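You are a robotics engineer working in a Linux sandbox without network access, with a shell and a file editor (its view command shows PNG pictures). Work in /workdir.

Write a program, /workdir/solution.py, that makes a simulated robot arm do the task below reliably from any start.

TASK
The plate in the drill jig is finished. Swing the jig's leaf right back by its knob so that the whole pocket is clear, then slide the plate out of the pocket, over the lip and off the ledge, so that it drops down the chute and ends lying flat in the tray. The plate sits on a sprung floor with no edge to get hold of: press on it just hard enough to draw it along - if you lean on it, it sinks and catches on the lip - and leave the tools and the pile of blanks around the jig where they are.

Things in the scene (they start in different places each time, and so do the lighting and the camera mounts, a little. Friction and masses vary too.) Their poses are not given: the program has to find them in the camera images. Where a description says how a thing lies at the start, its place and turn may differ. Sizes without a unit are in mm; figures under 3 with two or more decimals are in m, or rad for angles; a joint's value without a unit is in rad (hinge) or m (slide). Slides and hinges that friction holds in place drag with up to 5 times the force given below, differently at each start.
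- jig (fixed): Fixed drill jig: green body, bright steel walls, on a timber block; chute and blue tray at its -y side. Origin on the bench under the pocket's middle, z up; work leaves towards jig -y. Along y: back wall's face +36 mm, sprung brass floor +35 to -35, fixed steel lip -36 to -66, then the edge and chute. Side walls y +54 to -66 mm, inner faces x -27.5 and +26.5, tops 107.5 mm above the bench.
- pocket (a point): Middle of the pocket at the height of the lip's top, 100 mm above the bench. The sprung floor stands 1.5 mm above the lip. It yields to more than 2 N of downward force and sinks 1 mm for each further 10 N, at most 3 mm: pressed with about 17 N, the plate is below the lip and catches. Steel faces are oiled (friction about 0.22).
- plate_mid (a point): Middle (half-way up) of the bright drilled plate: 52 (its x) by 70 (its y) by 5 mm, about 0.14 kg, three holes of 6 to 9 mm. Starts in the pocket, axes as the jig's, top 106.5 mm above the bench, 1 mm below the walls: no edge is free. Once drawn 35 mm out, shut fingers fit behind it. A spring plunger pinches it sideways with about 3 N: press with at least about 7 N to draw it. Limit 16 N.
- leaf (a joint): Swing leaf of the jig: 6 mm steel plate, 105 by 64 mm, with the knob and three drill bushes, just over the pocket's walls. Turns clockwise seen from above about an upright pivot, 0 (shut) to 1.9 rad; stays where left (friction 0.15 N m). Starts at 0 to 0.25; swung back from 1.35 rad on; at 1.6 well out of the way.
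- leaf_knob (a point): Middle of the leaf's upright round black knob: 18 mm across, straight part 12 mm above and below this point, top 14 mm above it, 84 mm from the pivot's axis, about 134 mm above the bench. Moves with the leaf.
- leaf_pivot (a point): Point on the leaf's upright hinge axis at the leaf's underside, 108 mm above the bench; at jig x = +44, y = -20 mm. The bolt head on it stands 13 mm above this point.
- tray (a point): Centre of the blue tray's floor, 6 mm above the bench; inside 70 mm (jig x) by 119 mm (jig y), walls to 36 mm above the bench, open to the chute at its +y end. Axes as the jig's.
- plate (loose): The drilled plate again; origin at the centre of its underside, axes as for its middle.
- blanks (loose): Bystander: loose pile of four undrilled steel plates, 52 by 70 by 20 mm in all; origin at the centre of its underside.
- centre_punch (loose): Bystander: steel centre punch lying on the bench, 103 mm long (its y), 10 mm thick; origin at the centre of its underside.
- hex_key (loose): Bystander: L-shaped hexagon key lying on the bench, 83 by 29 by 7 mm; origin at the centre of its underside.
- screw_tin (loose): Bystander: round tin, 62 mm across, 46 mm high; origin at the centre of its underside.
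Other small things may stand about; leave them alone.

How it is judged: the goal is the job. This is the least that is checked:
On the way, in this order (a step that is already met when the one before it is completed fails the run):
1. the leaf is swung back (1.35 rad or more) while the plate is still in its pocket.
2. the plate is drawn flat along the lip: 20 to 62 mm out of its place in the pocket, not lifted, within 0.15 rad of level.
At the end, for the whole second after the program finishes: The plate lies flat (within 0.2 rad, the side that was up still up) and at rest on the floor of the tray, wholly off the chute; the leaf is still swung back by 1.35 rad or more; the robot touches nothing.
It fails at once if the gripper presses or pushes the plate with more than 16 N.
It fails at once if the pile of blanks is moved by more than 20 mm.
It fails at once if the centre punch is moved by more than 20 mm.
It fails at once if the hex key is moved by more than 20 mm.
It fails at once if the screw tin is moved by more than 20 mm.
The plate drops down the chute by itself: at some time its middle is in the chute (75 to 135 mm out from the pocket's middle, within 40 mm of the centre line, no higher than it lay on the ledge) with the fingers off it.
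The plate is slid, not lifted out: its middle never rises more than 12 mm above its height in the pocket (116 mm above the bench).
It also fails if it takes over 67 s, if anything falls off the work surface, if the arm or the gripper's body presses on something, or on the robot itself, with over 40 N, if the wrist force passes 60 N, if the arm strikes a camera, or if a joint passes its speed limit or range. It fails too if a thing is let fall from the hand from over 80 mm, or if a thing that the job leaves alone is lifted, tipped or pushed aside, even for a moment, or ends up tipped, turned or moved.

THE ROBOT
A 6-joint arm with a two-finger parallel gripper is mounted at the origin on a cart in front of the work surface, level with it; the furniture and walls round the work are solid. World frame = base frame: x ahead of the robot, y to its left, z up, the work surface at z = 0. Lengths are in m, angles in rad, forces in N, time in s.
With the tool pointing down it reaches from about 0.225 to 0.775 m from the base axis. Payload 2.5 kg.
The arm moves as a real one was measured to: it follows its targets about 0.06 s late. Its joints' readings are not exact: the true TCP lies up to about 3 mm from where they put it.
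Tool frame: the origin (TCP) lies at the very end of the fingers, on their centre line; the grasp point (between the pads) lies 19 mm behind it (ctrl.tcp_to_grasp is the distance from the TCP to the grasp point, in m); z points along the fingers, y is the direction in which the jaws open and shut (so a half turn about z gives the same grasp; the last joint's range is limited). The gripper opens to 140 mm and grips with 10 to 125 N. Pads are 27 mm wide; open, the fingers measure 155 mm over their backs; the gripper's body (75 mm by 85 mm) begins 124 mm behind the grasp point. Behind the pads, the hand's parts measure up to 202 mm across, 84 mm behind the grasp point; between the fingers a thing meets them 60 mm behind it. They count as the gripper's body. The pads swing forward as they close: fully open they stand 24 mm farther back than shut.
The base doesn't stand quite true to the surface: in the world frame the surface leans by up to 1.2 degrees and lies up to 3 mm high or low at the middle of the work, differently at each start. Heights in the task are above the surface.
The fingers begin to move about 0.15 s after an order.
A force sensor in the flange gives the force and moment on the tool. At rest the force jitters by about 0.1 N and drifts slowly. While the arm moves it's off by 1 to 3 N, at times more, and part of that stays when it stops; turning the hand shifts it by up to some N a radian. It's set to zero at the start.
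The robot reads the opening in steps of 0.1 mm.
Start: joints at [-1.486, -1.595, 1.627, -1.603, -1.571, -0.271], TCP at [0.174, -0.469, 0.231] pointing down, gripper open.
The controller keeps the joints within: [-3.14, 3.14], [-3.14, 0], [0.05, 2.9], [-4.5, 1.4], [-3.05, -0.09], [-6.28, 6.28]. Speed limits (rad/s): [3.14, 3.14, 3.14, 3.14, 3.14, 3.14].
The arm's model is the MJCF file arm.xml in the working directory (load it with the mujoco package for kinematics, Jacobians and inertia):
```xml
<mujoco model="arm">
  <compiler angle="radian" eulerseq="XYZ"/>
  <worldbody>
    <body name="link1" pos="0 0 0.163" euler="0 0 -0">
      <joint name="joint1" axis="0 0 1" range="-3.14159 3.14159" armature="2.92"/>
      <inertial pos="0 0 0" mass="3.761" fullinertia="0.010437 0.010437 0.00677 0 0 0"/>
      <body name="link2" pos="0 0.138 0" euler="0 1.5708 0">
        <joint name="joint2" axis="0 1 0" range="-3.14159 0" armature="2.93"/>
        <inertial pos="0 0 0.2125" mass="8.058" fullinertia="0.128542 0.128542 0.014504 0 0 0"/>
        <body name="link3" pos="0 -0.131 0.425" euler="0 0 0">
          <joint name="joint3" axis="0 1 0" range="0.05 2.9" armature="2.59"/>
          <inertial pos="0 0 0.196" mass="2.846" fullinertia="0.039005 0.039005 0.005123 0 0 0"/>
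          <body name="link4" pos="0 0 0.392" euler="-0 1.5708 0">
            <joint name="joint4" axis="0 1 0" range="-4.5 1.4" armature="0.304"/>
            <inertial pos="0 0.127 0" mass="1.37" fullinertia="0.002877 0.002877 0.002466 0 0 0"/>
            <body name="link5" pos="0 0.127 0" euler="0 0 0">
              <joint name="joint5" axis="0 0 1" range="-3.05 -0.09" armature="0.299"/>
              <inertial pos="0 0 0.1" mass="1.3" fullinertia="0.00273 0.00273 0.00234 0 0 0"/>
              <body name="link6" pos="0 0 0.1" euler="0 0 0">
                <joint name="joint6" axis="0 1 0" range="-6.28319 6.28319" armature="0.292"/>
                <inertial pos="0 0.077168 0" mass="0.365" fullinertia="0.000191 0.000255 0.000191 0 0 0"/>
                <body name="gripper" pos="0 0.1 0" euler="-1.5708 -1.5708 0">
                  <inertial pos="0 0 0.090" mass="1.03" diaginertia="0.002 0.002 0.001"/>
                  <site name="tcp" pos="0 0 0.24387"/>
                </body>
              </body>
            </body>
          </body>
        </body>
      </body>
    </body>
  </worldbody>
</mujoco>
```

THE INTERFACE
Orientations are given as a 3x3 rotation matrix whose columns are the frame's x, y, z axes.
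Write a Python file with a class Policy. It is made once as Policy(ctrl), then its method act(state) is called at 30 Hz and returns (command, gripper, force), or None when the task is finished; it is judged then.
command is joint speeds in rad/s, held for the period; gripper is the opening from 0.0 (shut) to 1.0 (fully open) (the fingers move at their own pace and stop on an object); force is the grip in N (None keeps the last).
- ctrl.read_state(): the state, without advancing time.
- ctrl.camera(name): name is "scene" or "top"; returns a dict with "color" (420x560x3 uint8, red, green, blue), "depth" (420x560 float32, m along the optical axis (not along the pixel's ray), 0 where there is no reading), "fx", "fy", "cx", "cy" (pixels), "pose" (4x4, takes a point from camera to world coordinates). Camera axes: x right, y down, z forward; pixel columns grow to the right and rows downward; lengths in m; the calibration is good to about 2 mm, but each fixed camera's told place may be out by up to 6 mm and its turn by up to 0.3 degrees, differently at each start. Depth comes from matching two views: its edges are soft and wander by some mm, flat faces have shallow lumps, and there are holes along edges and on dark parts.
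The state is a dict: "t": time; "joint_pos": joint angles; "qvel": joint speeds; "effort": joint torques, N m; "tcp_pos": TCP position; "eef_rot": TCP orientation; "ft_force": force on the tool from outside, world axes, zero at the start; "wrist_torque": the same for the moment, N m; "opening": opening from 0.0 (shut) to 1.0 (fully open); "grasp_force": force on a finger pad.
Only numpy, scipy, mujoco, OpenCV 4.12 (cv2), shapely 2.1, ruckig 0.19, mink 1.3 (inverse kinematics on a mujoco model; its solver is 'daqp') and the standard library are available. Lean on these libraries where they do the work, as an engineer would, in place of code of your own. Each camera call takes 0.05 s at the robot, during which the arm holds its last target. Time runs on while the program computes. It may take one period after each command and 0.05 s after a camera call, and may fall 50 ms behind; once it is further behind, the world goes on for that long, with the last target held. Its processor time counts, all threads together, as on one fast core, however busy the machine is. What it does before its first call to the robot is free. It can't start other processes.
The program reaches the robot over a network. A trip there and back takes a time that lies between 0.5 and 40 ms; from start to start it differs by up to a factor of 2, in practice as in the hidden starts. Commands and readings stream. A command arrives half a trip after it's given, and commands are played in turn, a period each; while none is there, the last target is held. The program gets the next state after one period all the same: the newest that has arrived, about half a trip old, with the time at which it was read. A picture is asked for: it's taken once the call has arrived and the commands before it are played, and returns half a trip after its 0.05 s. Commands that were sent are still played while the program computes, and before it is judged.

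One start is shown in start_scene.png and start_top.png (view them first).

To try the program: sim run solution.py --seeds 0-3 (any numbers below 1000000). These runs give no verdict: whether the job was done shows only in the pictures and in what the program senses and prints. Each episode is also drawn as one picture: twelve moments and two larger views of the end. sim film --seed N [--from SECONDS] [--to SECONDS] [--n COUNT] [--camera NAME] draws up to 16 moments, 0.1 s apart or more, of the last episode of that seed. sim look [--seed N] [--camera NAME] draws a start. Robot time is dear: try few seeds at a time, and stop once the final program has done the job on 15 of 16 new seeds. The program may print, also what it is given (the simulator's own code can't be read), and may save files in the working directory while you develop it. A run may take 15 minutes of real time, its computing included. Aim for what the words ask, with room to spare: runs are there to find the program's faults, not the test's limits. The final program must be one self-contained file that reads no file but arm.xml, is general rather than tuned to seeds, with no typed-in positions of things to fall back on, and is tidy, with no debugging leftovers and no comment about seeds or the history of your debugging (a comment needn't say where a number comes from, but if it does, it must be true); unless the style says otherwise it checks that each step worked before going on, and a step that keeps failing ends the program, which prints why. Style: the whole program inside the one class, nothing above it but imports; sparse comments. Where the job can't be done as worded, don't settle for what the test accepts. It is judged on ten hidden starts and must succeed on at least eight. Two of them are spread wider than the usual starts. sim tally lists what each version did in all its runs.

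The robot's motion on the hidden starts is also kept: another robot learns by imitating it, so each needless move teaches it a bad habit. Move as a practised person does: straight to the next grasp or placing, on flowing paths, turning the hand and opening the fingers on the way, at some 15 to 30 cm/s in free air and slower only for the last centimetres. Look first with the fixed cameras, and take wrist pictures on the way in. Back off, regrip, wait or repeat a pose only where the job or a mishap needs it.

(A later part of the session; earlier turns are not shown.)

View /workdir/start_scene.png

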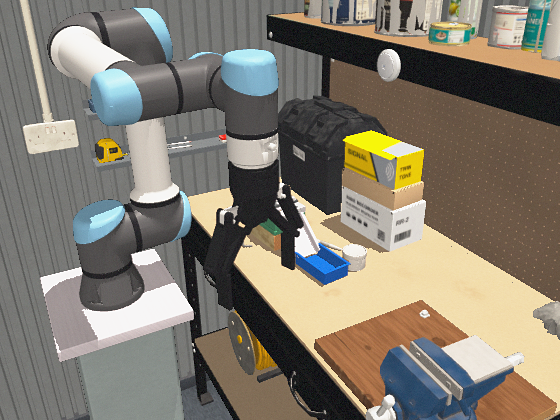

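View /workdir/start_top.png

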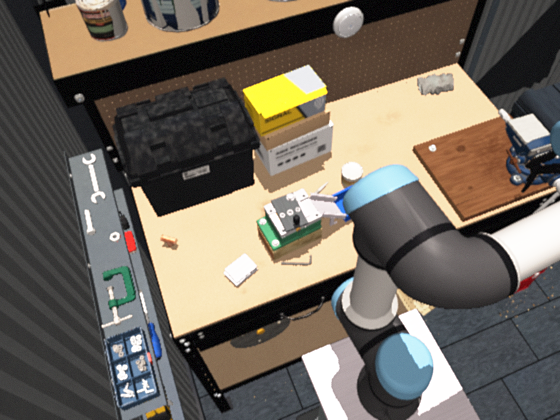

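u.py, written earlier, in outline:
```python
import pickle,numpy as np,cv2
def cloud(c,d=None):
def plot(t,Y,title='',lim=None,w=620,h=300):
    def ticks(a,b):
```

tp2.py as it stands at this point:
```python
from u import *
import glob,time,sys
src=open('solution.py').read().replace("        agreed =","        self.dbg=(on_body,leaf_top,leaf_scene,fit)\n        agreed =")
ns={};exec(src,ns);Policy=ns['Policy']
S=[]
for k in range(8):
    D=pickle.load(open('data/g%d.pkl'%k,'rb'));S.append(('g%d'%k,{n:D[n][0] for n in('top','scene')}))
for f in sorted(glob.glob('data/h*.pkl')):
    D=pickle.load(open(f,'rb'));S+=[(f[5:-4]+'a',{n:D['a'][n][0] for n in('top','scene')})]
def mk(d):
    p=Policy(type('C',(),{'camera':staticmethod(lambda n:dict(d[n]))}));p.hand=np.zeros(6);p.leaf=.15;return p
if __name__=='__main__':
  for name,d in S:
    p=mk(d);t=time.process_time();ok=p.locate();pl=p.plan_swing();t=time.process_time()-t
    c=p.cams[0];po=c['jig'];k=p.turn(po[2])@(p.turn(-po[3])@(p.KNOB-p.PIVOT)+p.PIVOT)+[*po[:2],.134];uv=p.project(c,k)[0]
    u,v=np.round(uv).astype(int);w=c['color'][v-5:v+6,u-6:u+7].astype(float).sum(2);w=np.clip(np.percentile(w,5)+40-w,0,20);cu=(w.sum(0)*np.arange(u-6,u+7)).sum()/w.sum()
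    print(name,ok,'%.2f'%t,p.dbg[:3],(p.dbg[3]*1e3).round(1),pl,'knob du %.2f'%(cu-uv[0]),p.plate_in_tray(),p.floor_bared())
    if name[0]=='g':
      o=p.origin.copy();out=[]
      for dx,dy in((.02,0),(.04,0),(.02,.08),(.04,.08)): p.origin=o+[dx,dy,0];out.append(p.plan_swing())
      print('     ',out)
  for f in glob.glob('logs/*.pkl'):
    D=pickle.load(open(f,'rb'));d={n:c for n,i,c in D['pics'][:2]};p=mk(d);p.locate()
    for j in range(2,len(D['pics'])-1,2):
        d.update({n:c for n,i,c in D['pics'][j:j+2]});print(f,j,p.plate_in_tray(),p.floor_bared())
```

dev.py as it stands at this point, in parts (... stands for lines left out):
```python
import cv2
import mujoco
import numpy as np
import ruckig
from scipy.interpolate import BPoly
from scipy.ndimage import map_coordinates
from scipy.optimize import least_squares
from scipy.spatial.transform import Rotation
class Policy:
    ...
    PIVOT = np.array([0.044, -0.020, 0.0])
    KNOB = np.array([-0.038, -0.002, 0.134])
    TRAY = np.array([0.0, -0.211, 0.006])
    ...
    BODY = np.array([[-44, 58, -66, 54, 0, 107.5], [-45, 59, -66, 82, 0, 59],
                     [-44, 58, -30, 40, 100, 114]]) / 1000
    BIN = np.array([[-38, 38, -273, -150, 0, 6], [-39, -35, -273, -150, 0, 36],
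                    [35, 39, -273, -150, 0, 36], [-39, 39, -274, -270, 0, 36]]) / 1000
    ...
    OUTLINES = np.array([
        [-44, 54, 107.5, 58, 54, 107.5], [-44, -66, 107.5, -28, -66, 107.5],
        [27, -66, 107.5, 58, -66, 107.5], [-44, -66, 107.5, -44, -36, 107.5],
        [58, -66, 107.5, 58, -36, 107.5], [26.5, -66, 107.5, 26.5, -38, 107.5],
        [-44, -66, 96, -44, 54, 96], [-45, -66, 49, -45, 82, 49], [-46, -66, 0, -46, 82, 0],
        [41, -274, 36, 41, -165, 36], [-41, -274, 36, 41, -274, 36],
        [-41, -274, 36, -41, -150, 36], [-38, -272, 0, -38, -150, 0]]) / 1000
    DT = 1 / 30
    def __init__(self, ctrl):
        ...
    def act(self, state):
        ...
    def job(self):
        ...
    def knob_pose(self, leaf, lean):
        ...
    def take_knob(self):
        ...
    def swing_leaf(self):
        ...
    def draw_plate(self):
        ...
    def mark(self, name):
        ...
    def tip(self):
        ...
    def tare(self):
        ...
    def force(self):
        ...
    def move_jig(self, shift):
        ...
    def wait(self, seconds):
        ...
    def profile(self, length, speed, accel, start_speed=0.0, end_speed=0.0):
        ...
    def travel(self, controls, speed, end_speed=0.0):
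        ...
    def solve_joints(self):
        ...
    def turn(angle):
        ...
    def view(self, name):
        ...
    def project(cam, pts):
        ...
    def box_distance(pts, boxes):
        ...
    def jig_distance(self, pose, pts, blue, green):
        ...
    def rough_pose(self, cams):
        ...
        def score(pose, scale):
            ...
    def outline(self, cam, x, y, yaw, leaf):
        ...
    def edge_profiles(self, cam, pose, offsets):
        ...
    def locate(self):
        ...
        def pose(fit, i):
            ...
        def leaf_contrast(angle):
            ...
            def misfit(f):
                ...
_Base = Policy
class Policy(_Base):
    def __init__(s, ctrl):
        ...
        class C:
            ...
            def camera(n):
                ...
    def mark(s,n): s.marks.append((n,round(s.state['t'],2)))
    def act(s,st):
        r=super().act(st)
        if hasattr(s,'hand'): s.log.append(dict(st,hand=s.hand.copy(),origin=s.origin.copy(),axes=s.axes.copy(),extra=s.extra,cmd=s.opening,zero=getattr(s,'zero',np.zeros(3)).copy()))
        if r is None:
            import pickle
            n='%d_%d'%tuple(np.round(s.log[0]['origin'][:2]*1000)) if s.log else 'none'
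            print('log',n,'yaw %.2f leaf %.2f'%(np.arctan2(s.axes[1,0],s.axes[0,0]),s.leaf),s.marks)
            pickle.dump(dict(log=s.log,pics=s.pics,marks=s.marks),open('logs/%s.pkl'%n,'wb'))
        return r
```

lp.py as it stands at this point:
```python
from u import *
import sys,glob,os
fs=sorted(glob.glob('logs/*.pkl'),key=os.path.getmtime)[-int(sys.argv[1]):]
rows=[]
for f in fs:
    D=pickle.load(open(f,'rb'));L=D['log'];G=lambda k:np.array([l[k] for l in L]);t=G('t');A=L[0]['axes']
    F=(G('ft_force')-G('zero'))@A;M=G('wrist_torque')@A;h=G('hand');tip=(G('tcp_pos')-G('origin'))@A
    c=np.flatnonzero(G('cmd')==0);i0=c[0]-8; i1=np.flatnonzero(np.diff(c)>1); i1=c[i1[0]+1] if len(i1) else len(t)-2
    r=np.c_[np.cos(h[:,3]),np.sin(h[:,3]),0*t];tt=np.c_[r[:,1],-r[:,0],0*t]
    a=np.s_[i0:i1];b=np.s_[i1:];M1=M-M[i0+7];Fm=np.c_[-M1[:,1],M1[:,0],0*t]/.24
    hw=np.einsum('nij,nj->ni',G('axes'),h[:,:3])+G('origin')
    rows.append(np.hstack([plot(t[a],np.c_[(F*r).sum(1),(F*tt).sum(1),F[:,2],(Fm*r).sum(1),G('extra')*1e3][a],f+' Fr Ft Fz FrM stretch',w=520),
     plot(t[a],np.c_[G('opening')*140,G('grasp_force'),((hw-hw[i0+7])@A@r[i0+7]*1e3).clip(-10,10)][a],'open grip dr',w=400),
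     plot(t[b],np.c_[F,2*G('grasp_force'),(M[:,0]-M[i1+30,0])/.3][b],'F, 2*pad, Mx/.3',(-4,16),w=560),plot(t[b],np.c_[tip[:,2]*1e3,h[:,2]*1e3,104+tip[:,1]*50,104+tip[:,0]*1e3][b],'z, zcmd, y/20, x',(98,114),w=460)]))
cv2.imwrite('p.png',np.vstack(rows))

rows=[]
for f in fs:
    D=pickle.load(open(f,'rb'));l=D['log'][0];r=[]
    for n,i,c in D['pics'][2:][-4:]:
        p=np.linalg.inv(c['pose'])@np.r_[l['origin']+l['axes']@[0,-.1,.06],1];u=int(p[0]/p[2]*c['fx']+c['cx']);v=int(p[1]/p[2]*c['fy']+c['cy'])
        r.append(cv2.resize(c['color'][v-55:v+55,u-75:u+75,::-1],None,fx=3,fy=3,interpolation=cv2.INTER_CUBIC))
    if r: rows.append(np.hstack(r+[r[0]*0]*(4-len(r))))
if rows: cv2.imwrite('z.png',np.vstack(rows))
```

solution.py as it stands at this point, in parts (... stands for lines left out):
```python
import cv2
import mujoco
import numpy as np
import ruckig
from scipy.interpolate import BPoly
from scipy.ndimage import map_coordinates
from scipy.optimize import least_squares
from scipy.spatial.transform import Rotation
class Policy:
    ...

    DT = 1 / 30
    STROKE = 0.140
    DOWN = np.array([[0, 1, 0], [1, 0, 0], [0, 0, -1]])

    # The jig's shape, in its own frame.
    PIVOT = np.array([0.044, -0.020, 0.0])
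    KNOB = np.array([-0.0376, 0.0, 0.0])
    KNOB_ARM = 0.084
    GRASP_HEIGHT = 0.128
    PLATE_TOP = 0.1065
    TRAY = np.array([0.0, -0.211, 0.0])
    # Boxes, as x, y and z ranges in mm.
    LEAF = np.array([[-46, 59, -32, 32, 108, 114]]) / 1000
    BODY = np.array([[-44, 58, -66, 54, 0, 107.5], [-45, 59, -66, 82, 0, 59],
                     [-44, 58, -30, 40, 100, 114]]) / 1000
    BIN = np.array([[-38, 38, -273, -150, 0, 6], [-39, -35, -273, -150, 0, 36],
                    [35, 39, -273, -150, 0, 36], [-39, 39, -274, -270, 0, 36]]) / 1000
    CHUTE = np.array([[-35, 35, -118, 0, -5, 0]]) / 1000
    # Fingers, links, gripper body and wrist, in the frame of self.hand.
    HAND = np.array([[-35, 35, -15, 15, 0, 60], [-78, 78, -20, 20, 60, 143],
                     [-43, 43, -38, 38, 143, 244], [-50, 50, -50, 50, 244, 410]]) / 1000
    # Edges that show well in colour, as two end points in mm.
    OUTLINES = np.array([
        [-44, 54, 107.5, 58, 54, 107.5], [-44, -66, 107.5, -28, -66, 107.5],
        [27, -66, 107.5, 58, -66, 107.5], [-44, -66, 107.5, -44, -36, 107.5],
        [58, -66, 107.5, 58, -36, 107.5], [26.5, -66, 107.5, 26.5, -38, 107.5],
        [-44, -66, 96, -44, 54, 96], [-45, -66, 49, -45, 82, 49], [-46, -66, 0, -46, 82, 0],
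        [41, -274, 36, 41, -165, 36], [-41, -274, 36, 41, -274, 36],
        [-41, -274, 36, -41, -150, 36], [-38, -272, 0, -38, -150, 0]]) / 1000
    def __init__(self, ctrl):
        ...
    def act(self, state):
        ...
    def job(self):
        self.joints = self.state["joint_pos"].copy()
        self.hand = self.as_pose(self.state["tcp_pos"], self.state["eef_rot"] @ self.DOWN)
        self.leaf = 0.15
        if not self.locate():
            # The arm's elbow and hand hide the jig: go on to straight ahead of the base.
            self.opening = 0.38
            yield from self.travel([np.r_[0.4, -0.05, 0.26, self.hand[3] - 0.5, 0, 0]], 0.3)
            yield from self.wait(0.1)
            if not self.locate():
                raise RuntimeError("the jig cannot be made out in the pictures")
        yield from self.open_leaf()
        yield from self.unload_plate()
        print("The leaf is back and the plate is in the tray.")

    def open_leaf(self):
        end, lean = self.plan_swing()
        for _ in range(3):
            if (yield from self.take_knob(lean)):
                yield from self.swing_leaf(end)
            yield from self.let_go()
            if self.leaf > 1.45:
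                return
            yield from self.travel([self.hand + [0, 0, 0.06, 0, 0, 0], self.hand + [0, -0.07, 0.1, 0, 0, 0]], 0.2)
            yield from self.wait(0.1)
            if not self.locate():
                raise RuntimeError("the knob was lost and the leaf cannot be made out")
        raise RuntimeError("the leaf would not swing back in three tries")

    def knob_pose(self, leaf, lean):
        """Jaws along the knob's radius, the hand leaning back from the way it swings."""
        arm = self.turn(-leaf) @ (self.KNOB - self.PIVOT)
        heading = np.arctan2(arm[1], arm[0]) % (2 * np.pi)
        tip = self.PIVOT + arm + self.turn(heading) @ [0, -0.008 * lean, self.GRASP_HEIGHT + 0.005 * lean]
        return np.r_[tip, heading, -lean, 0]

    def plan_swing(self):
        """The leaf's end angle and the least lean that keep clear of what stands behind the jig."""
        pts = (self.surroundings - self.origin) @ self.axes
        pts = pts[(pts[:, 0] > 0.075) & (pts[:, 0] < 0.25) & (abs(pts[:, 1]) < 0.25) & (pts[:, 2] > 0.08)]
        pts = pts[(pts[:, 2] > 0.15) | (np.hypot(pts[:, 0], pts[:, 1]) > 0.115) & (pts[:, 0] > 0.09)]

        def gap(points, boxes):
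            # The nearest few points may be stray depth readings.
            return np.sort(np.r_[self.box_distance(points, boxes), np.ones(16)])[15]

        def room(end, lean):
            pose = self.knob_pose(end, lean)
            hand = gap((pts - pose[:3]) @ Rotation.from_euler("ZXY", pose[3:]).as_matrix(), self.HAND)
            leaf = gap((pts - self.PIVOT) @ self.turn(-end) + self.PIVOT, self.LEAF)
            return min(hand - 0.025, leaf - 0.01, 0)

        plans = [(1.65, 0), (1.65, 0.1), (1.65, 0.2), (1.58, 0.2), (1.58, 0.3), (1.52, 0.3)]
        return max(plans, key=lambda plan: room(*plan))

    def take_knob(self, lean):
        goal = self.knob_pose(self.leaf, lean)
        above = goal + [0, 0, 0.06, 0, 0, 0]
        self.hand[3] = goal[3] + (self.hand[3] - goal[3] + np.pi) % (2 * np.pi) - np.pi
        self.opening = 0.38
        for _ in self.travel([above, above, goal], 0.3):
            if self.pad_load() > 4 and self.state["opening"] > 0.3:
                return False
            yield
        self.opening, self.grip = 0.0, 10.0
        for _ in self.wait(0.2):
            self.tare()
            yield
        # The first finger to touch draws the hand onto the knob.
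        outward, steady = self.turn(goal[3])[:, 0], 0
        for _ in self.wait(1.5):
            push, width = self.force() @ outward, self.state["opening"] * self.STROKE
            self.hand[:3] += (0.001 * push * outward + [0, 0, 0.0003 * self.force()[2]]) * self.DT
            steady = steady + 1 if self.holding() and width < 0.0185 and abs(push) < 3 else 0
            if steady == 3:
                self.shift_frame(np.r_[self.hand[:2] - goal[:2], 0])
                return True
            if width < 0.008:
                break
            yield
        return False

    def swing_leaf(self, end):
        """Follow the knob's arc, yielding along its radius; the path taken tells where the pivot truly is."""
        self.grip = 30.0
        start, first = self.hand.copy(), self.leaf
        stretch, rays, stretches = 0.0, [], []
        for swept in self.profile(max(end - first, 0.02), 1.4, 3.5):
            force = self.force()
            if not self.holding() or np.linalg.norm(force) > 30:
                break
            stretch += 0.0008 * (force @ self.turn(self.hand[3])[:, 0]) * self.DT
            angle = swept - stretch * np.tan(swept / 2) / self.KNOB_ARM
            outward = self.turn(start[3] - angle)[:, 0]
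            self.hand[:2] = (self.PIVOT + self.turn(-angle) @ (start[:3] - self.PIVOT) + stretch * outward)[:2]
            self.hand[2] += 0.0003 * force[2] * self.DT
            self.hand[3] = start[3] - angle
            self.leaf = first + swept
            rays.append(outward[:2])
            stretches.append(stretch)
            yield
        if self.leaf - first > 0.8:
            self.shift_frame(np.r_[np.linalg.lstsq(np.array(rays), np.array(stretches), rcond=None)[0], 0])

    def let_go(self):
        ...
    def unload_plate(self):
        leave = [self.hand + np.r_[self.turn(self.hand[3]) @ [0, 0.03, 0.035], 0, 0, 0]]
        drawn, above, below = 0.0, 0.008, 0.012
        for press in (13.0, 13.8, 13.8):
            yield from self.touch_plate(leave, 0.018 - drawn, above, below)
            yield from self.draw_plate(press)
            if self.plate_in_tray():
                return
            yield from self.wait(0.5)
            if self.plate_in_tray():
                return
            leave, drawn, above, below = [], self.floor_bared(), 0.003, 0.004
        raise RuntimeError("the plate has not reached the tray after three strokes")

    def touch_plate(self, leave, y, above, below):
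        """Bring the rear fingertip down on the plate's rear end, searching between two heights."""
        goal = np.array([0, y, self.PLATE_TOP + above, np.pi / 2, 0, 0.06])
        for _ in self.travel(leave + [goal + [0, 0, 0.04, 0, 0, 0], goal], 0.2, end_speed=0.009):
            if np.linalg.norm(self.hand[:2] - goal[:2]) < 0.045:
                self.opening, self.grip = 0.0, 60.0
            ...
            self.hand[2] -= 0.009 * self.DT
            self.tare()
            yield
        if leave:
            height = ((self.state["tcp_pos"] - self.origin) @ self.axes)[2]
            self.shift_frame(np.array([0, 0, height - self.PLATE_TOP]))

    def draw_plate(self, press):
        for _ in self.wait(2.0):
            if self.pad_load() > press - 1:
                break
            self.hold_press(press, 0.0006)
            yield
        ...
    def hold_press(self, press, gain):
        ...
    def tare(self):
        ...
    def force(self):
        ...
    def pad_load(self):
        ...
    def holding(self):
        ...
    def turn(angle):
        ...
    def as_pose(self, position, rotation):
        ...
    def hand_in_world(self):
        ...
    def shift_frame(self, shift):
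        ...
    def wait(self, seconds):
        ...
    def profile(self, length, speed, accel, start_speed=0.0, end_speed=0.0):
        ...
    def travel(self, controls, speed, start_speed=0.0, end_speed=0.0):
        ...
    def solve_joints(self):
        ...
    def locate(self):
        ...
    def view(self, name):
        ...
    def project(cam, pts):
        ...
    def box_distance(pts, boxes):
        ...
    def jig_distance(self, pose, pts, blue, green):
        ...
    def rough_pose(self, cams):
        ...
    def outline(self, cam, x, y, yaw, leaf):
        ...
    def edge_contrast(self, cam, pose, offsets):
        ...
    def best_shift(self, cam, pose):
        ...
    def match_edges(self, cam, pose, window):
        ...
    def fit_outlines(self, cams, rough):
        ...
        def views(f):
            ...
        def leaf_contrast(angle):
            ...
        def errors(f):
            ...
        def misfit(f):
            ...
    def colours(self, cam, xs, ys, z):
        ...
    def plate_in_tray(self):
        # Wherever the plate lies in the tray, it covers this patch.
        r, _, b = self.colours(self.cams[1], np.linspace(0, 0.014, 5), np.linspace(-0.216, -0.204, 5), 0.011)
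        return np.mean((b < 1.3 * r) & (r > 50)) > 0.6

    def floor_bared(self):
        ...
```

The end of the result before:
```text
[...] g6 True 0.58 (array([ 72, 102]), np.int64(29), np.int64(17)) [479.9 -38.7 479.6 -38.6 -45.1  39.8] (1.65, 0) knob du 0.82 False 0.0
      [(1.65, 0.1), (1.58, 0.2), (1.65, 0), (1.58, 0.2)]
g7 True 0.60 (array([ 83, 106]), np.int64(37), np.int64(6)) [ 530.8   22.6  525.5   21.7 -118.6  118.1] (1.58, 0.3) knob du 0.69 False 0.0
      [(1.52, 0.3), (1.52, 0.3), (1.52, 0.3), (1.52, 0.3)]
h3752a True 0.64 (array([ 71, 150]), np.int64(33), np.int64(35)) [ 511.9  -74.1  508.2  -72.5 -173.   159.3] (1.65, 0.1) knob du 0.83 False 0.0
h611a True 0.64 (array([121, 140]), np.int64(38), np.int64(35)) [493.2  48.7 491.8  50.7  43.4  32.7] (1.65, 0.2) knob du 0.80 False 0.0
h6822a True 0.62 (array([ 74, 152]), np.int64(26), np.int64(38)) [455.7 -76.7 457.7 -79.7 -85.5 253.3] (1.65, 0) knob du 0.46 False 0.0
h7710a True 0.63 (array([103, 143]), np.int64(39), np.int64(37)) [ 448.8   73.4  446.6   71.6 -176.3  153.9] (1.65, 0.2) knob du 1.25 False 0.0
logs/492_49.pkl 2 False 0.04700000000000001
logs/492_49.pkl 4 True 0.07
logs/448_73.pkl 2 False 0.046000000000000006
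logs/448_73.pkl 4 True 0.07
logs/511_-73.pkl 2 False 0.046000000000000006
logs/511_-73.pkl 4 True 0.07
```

```bash
cd /workdir; sed -i 's/KNOB = np.array(\[-0.0376, 0.0, 0.0\])/KNOB = np.array([-0.038, -0.002, 0.0])/; s/(b < 1.3 \* r) & (r > 50)/(b < 1.3 * r) \& (r > 70)/' solution.py; cat > tp3.py <<'E'
import re
exec(open('tp2.py').read().replace('ns={}','src=src.replace("            return min(hand","            print(end,lean,round(hand*1e3),round(leaf*1e3),end=\' | \')\\n            return min(hand");ns={}').split("if __name__")[0])
for k in (0,7,4):
    p=mk(S[k][1]);p.locate();o=p.origin.copy()
    for d in([0,0,0],[.02,0,0],[0,.1,0],[.02,.1,0]): p.origin=o+d;print(k,p.origin.round(3),end=' ');print(p.plan_swing())
E
python tp3.py
```

```text
0 [ 0.541 -0.026  0.002] 1.65 0 -17 33 | 1.65 0.1 -15 33 | 1.65 0.2 -9 33 | 1.58 0.2 -3 38 | 1.58 0.3 3 38 | 1.52 0.3 10 43 | (1.52, 0.3)
0 [ 0.561 -0.026  0.002] 1.65 0 -25 13 | 1.65 0.1 -17 13 | 1.65 0.2 -11 13 | 1.58 0.2 -2 19 | 1.58 0.3 4 19 | 1.52 0.3 11 23 | (1.52, 0.3)
0 [0.541 0.074 0.002] 1.65 0 -16 12 | 1.65 0.1 -9 12 | 1.65 0.2 -5 12 | 1.58 0.2 2 17 | 1.58 0.3 7 17 | 1.52 0.3 15 21 | (1.52, 0.3)
0 [0.561 0.074 0.002] 1.65 0 -29 4 | 1.65 0.1 -16 4 | 1.65 0.2 -12 4 | 1.58 0.2 -5 7 | 1.58 0.3 0 7 | 1.52 0.3 7 10 | (1.52, 0.3)
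7 [ 0.528  0.022 -0.   ] 1.65 0 -1 41 | 1.65 0.1 8 41 | 1.65 0.2 14 41 | 1.58 0.2 23 45 | 1.58 0.3 29 45 | 1.52 0.3 37 48 | (1.58, 0.3)
7 [ 0.548  0.022 -0.   ] 1.65 0 -16 26 | 1.65 0.1 -9 26 | 1.65 0.2 -3 26 | 1.58 0.2 5 28 | 1.58 0.3 10 28 | 1.52 0.3 18 31 | (1.52, 0.3)
7 [ 0.528  0.122 -0.   ] 1.65 0 1 33 | 1.65 0.1 9 33 | 1.65 0.2 14 33 | 1.58 0.2 24 38 | 1.58 0.3 29 38 | 1.52 0.3 38 43 | (1.58, 0.3)
7 [ 0.548  0.122 -0.   ] 1.65 0 -14 15 | 1.65 0.1 -6 15 | 1.65 0.2 -1 15 | 1.58 0.2 6 19 | 1.58 0.3 11 19 | 1.52 0.3 20 23 | (1.52, 0.3)
4 [ 0.511 -0.073  0.001] 1.65 0 5 65 | 1.65 0.1 36 65 | 1.65 0.2 43 65 | 1.58 0.2 46 70 | 1.58 0.3 48 70 | 1.52 0.3 54 73 | (1.65, 0.1)
4 [ 0.531 -0.073  0.001] 1.65 0 -11 46 | 1.65 0.1 17 46 | 1.65 0.2 33 46 | 1.58 0.2 33 50 | 1.58 0.3 34 50 | 1.52 0.3 38 54 | (1.65, 0.2)
4 [0.511 0.027 0.001] 1.65 0 7 52 | 1.65 0.1 15 52 | 1.65 0.2 21 52 | 1.58 0.2 32 54 | 1.58 0.3 37 54 | 1.52 0.3 46 57 | (1.58, 0.2)
4 [0.531 0.027 0.001] 1.65 0 -9 37 | 1.65 0.1 -2 37 | 1.65 0.2 3 37 | 1.58 0.2 13 38 | 1.58 0.3 19 38 | 1.52 0.3 27 40 | (1.52, 0.3)
```

```bash
cd /workdir; cat > v.py <<'E'
from u import *
import glob
# resample pictures onto the hand's jaw plane
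ims=[]
def rect(c,st):
    a,z=np.meshgrid(np.arange(-120,120,.5),np.arange(440,-20,-.5));R=st['eef_rot']
    P=st['tcp_pos']+a[...,None]/1e3*R[:,1]-z[...,None]/1e3*R[:,2];p=(P-c['pose'][:3,3])@c['pose'][:3,:3]
    uv=(p[...,:2]/p[...,2:]*c['fx']+[c['cx'],c['cy']]).astype(np.float32)
    im=cv2.remap(c['color'][...,::-1].copy(),uv,None,cv2.INTER_CUBIC);im=(255*(im/255.)**.5).astype(np.uint8)
    im[::40,::4]=(0,0,255);im[::4,::40]=(0,0,255);return im
F=sorted(glob.glob('data/h*.pkl'))
D=pickle.load(open(F[1],'rb'))
ims=[rect(D['a']['scene'][0],D['log'][80][0]),rect(D['b']['scene'],D['log'][124][0]),rect(D['c']['top'],D['log'][-1][0]),rect(D['start']['scene'],D['log'][0][0])]
cv2.imwrite('z.png',np.hstack(ims))
E
python v.py
```

View /workdir/z.png

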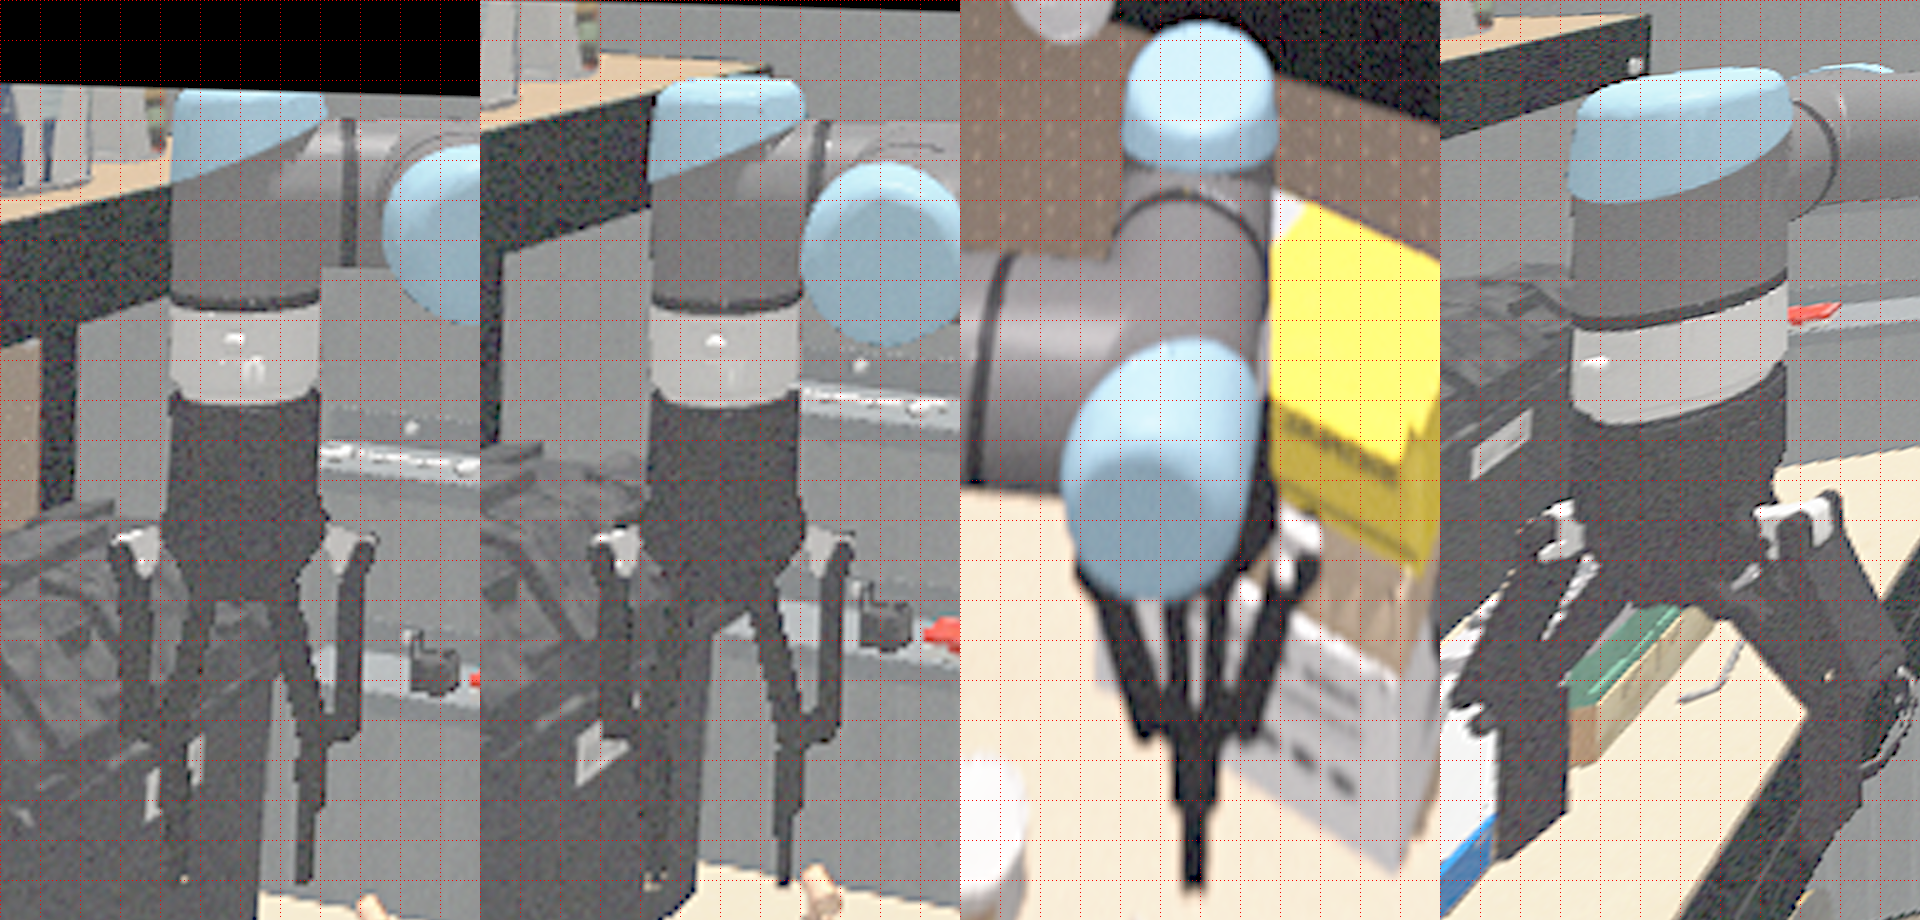

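```bash
cd /workdir; python - <<'E'
s=open('solution.py').read()
def R(a,b):
    global s
    assert s.count(a)==1,a
    s=s.replace(a,b)
R('''[[-35, 35, -15, 15, 0, 60], [-78, 78, -20, 20, 60, 143],
                     [-43, 43, -38, 38, 143, 244], [-50, 50, -50, 50, 244, 410]]''','''[[-28, 28, -14, 14, 0, 70], [-54, 54, -16, 16, 70, 115], [-64, 64, -16, 16, 115, 180],
                     [-43, 43, -38, 38, 143, 244], [-42, 42, -42, 42, 244, 405]]''')
R("end, lean = self.plan_swing()","end, lean, skew = self.plan_swing()")
R("self.take_knob(lean)","self.take_knob(lean, skew)")
R("self.swing_leaf(end)","self.swing_leaf(end, skew)")
R('''def knob_pose(self, leaf, lean):
        """Jaws along the knob's radius, the hand leaning back from the way it swings."""''','''def knob_pose(self, leaf, lean, skew):
        """Jaws turned by skew from the knob's radius, the hand leaning back from the way it swings."""''')
R("% (2 * np.pi)\n        tip","% (2 * np.pi) + skew\n        tip")
R("The leaf's end angle and the least lean that keep","The leaf's end angle and the least lean and skew that keep")
R("def room(end, lean):\n            pose = self.knob_pose(end, lean)","def room(end, lean, skew):\n            pose = self.knob_pose(end, lean, skew)")
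R("min(hand - 0.025, leaf - 0.01, 0)","min(hand - 0.02, leaf - 0.01, 0)")
R("[(1.65, 0), (1.65, 0.1), (1.65, 0.2), (1.58, 0.2), (1.58, 0.3), (1.52, 0.3)]","[(1.65, 0, 0), (1.65, 0.12, 0), (1.6, 0.2, 0), (1.6, 0.2, 0.25), (1.6, 0.25, 0.5),\n                 (1.6, 0.35, 0.5), (1.53, 0.35, 0.25), (1.53, 0.35, 0.5)]")
R("def take_knob(self, lean):\n        goal = self.knob_pose(self.leaf, lean)","def take_knob(self, lean, skew):\n        goal = self.knob_pose(self.leaf, lean, skew)")
R("outward, steady = self.turn(goal[3])[:, 0], 0","jaws, steady = self.turn(goal[3])[:, 0], 0")
R("self.force() @ outward, self","self.force() @ jaws, self")
R("0.001 * push * outward","0.001 * push * jaws")
R("def swing_leaf(self, end):","def swing_leaf(self, end, skew):")
R("force @ self.turn(self.hand[3])[:, 0]","force @ self.turn(self.hand[3] - skew)[:, 0]")
R("self.turn(start[3] - angle)[:, 0]","self.turn(start[3] - skew - angle)[:, 0]")
R("self.opening = 0.3\n","self.opening = 0.25\n")
open('solution.py','w').write(s)
E
sed -i 's/print(end,lean,/print(/' tp3.py; python tp3.py
```

```text
0 [ 0.541 -0.026  0.002] -6 33 | 1 33 | 7 36 | 18 36 | 33 36 | 39 36 | 36 42 | 47 42 | (1.6, 0.25, 0.5)
0 [ 0.561 -0.026  0.002] -17 13 | -3 13 | 3 17 | 14 17 | 29 17 | 33 17 | 32 22 | 37 22 | (1.6, 0.25, 0.5)
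0 [0.541 0.074 0.002] -7 12 | 4 12 | 13 15 | 23 15 | 29 15 | 31 15 | 34 20 | 35 20 | (1.6, 0.2, 0.25)
0 [0.561 0.074 0.002] -21 4 | -4 4 | 2 6 | 10 6 | 10 6 | 15 6 | 20 10 | 18 10 | (1.53, 0.35, 0.25)
7 [ 0.528  0.022 -0.   ] 8 41 | 18 41 | 30 44 | 42 44 | 51 44 | 56 44 | 59 47 | 60 47 | (1.6, 0.2, 0)
7 [ 0.548  0.022 -0.   ] -8 26 | 0 26 | 11 27 | 22 27 | 31 27 | 37 27 | 39 30 | 41 30 | (1.6, 0.2, 0.25)
7 [ 0.528  0.122 -0.   ] 11 33 | 22 33 | 33 37 | 45 37 | 44 37 | 50 37 | 59 42 | 52 42 | (1.65, 0.12, 0)
7 [ 0.548  0.122 -0.   ] -5 15 | 4 15 | 14 18 | 26 18 | 25 18 | 31 18 | 40 23 | 33 23 | (1.6, 0.2, 0.25)
4 [ 0.511 -0.073  0.001] 15 65 | 53 65 | 68 68 | 75 68 | 84 68 | 84 68 | 85 72 | 91 72 | (1.65, 0.12, 0)
4 [ 0.531 -0.073  0.001] -3 46 | 33 46 | 54 49 | 58 49 | 65 49 | 65 49 | 65 54 | 71 54 | (1.65, 0.12, 0)
4 [0.511 0.027 0.001] 18 52 | 29 52 | 40 54 | 53 54 | 64 54 | 67 54 | 68 57 | 74 57 | (1.65, 0.12, 0)
4 [0.531 0.027 0.001] 0 37 | 10 37 | 21 38 | 33 38 | 45 38 | 48 38 | 48 40 | 54 40 | (1.6, 0.2, 0)
```

```bash
cd /workdir; cat > wrap.txt <<'E'


_Base = Policy
class Policy(_Base):
    def __init__(s, ctrl):
        s.log=[]; s.pics=[]; s.marks=[]; s.shifts=[]
        cam=ctrl.camera
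        class C:
            read_state=staticmethod(ctrl.read_state)
            @staticmethod
            def camera(n):
                c=cam(n); s.pics.append((n,len(s.log),dict(c))); return c
        super().__init__(C)
        for n in('locate','take_knob','swing_leaf','let_go','touch_plate','draw_plate','plate_in_tray'):
            def w(*a,f=getattr(s,n),n=n):
                s.marks.append((n,round(s.state['t'],1))); return f(*a)
            setattr(s,n,w)
    def plan_swing(s):
        s.first=s.leaf; s.plan=super().plan_swing(); return s.plan
    def shift_frame(s,d):
        s.shifts.append((d*1e3).round(1).tolist()); super().shift_frame(d)
    def act(s,st):
        r=super().act(st)
        s.log.append(dict(st,hand=s.hand.copy(),origin=s.origin.copy(),axes=s.axes.copy(),extra=0,cmd=s.opening,zero=s.force_zero.copy(),phase=s.marks[-1][0]))
        if r is None:
            import pickle
            s.ctrl.camera('top'); s.ctrl.camera('scene')
            n='%d_%d'%tuple(np.round(s.origin[:2]*1000))
            print('log',n,'yaw %.2f leaf %.2f'%(np.arctan2(s.axes[1,0],s.axes[0,0]),s.first),s.plan,s.shifts,' '.join('%s@%s'%m for m in s.marks))
            pickle.dump(dict(log=s.log,pics=s.pics,marks=s.marks,jig=[(c['axes'],c['eye'],c['jig']) for c in s.cams]),open('logs/%s.pkl'%n,'wb'))
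        return r
E
cat > lp.py <<'E'
from u import *
import sys,glob,os
fs=sorted(glob.glob('logs/*.pkl'),key=os.path.getmtime)[-int(sys.argv[1]):]
rows=[];pics=[]
for f in fs:
    D=pickle.load(open(f,'rb'));L=D['log'];G=lambda k:np.array([l[k] for l in L]);t=G('t');A=L[-1]['axes'];ph=G('phase')
    F=(G('ft_force')-G('zero'))@A;M=G('wrist_torque')@A;h=G('hand');tip=(G('tcp_pos')-L[-1]['origin'])@A;N=2*G('grasp_force')
    i0=np.flatnonzero(G('cmd')==0)[0]-8;i1=np.flatnonzero(ph=='touch_plate')[0];i2=np.flatnonzero(ph=='draw_plate')[0]
    r=np.c_[np.cos(h[:,3]),np.sin(h[:,3]),0*t];tt=np.c_[r[:,1],-r[:,0],0*t]
    a=np.s_[i0:i1+20];b=np.s_[i1+15:];T=(M[:,0]-M[i2-3,0])/.3
    sp=np.r_[0,np.linalg.norm(np.diff(tip,axis=0),axis=1)/np.diff(t)]
    rows.append(np.hstack([plot(t[a],np.c_[(F*r).sum(1),(F*tt).sum(1),F[:,2],G('opening')*14,N/10][a],f+' Fr Ft Fz open N/10',w=480,h=240),
     plot(t,sp,'speed',w=400,h=240),
     plot(t[b],np.c_[F,N,T][b],'F, 2*pad, Mx/.3',(-4,16),w=560,h=240),plot(t[b],np.c_[tip[:,2]*1e3,106+tip[:,1]*50,106+tip[:,0]*1e3][b],'z, y/20, x',(100,118),w=460,h=240)]))
    d=np.flatnonzero((ph=='draw_plate')&(tip[:,1]<.013)&(tip[:,1]>-.05));ratio=T[d]/np.maximum(N[d],1);k=np.argmin((ratio[2:]-ratio[:-2])[:55])
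    print(f,'Nmax %.1f |F|max %.1f'%(N[i2:].max(),np.hypot(N,np.hypot(T,F[:,0]))[i2:].max()),'ratio %.2f -> %.2f'%(np.median(ratio[3:15]),np.median(ratio[k+3:k+9])),'drop at y %.0f'%(tip[d[k+1],1]*1e3),'knobF %.0f'%np.linalg.norm(F[a],axis=1).max())
    row=[]
    for (n,i,c),(ax,eye,j) in zip(D['pics'][-2:],D['jig']):
        X,Y=np.meshgrid(np.arange(.11,-.06,-.001),np.arange(.1,-.3,-.001),indexing='ij');Z=np.where(Y>-.1,.11,.011)
        p=(np.stack([j[0]+np.cos(j[2])*X-np.sin(j[2])*Y,j[1]+np.sin(j[2])*X+np.cos(j[2])*Y,Z],-1)-eye)@ax
        im=cv2.remap(c['color'][...,::-1].copy(),(p[...,:2]/p[...,2:]*c['fx']+[c['cx'],c['cy']]).astype(np.float32),None,cv2.INTER_CUBIC)
        im[83,:200:3]=(0,0,255);cv2.putText(im,f[5:-4],(250,15),0,.5,(0,0,255));row.append(im)
    pics.append(np.hstack(row))
cv2.imwrite('p.png',np.vstack(rows[-8:]))
if len(pics)%2: pics.append(pics[0]*0)
cv2.imwrite('z.png',np.vstack([np.hstack(pics[i:i+2]) for i in range(0,len(pics),2)]))
E
mkdir -p old; mv logs/* old; cat solution.py wrap.txt > dev.py; sim run dev.py --seeds 0,1,5,7 | grep -v drawn; python lp.py 4
```

View /workdir/p.png

View /workdir/z.png

```text
seed 0: ran (13.84 s, 0.42 s of it while the program computed)
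  peaks (forces smoothed over 0.04 s; joint_speed as a share of its limit): {'wrist_N': 13.83, 'joint_speed': 0.52}
  printed:
    The leaf is back and the plate is in the tray.
    log 540_-25 yaw -0.22 leaf 0.23 (1.6, 0.25, 0.5) [[-1.1, -0.1, 0.0], [-0.3, 0.9, 0.0], [0.0, 0.0, -1.0]] locate@0.0 take_knob@0.0 swing_leaf@3.8 let_go@5.3 touch_plate@5.5 draw_plate@7.8 plate_in_tray@12.4
seed 1: ran (13.88 s, 0.39 s of it while the program computed)
  peaks (forces smoothed over 0.04 s; joint_speed as a share of its limit): {'wrist_N': 13.69, 'joint_speed': 0.52}
  printed:
    The leaf is back and the plate is in the tray.
    log 496_17 yaw 0.19 leaf 0.01 (1.65, 0, 0) [[-0.7, 0.2, 0.0], [-0.7, -1.3, 0.0], [0.0, 0.0, -1.1]] locate@0.0 take_knob@0.0 swing_leaf@3.7 let_go@5.4 touch_plate@5.7 draw_plate@7.8 plate_in_tray@12.4
seed 5: ran (15.05 s, 0.49 s of it while the program computed)
  peaks (forces smoothed over 0.04 s; joint_speed as a share of its limit): {'wrist_N': 13.97, 'joint_speed': 0.51}
  printed:
    The leaf is back and the plate is in the tray.
    log 459_-77 yaw -0.08 leaf 0.26 (1.65, 0, 0) [[1.2, -0.6, 0.0], [1.0, 1.5, 0.0], [0.0, 0.0, -3.5]] locate@0.0 locate@2.8 take_knob@2.8 swing_leaf@4.8 let_go@6.4 touch_plate@6.6 draw_plate@9.0 plate_in_tray@13.6
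seed 7: ran (13.89 s, 0.47 s of it while the program computed)
  peaks (forces smoothed over 0.04 s; joint_speed as a share of its limit): {'wrist_N': 13.88, 'joint_speed': 0.55}
  printed:
    The leaf is back and the plate is in the tray.
    log 526_22 yaw -0.12 leaf 0.12 (1.6, 0.2, 0) [[-1.2, 0.4, 0.0], [-1.1, -1.1, 0.0], [0.0, 0.0, 0.4]] locate@0.0 take_knob@0.0 swing_leaf@3.9 let_go@5.5 touch_plate@5.7 draw_plate@7.7 plate_in_tray@12.4
4 run
logs/540_-25.pkl Nmax 13.1 |F|max 13.8 ratio 0.40 -> 0.25 drop at y -11 knobF 20
logs/526_22.pkl Nmax 13.0 |F|max 13.9 ratio 0.39 -> 0.24 drop at y -10 knobF 23
logs/496_17.pkl Nmax 13.1 |F|max 13.7 ratio 0.30 -> 0.18 drop at y -10 knobF 14
logs/459_-77.pkl Nmax 13.0 |F|max 14.0 ratio 0.40 -> 0.24 drop at y -10 knobF 19
```

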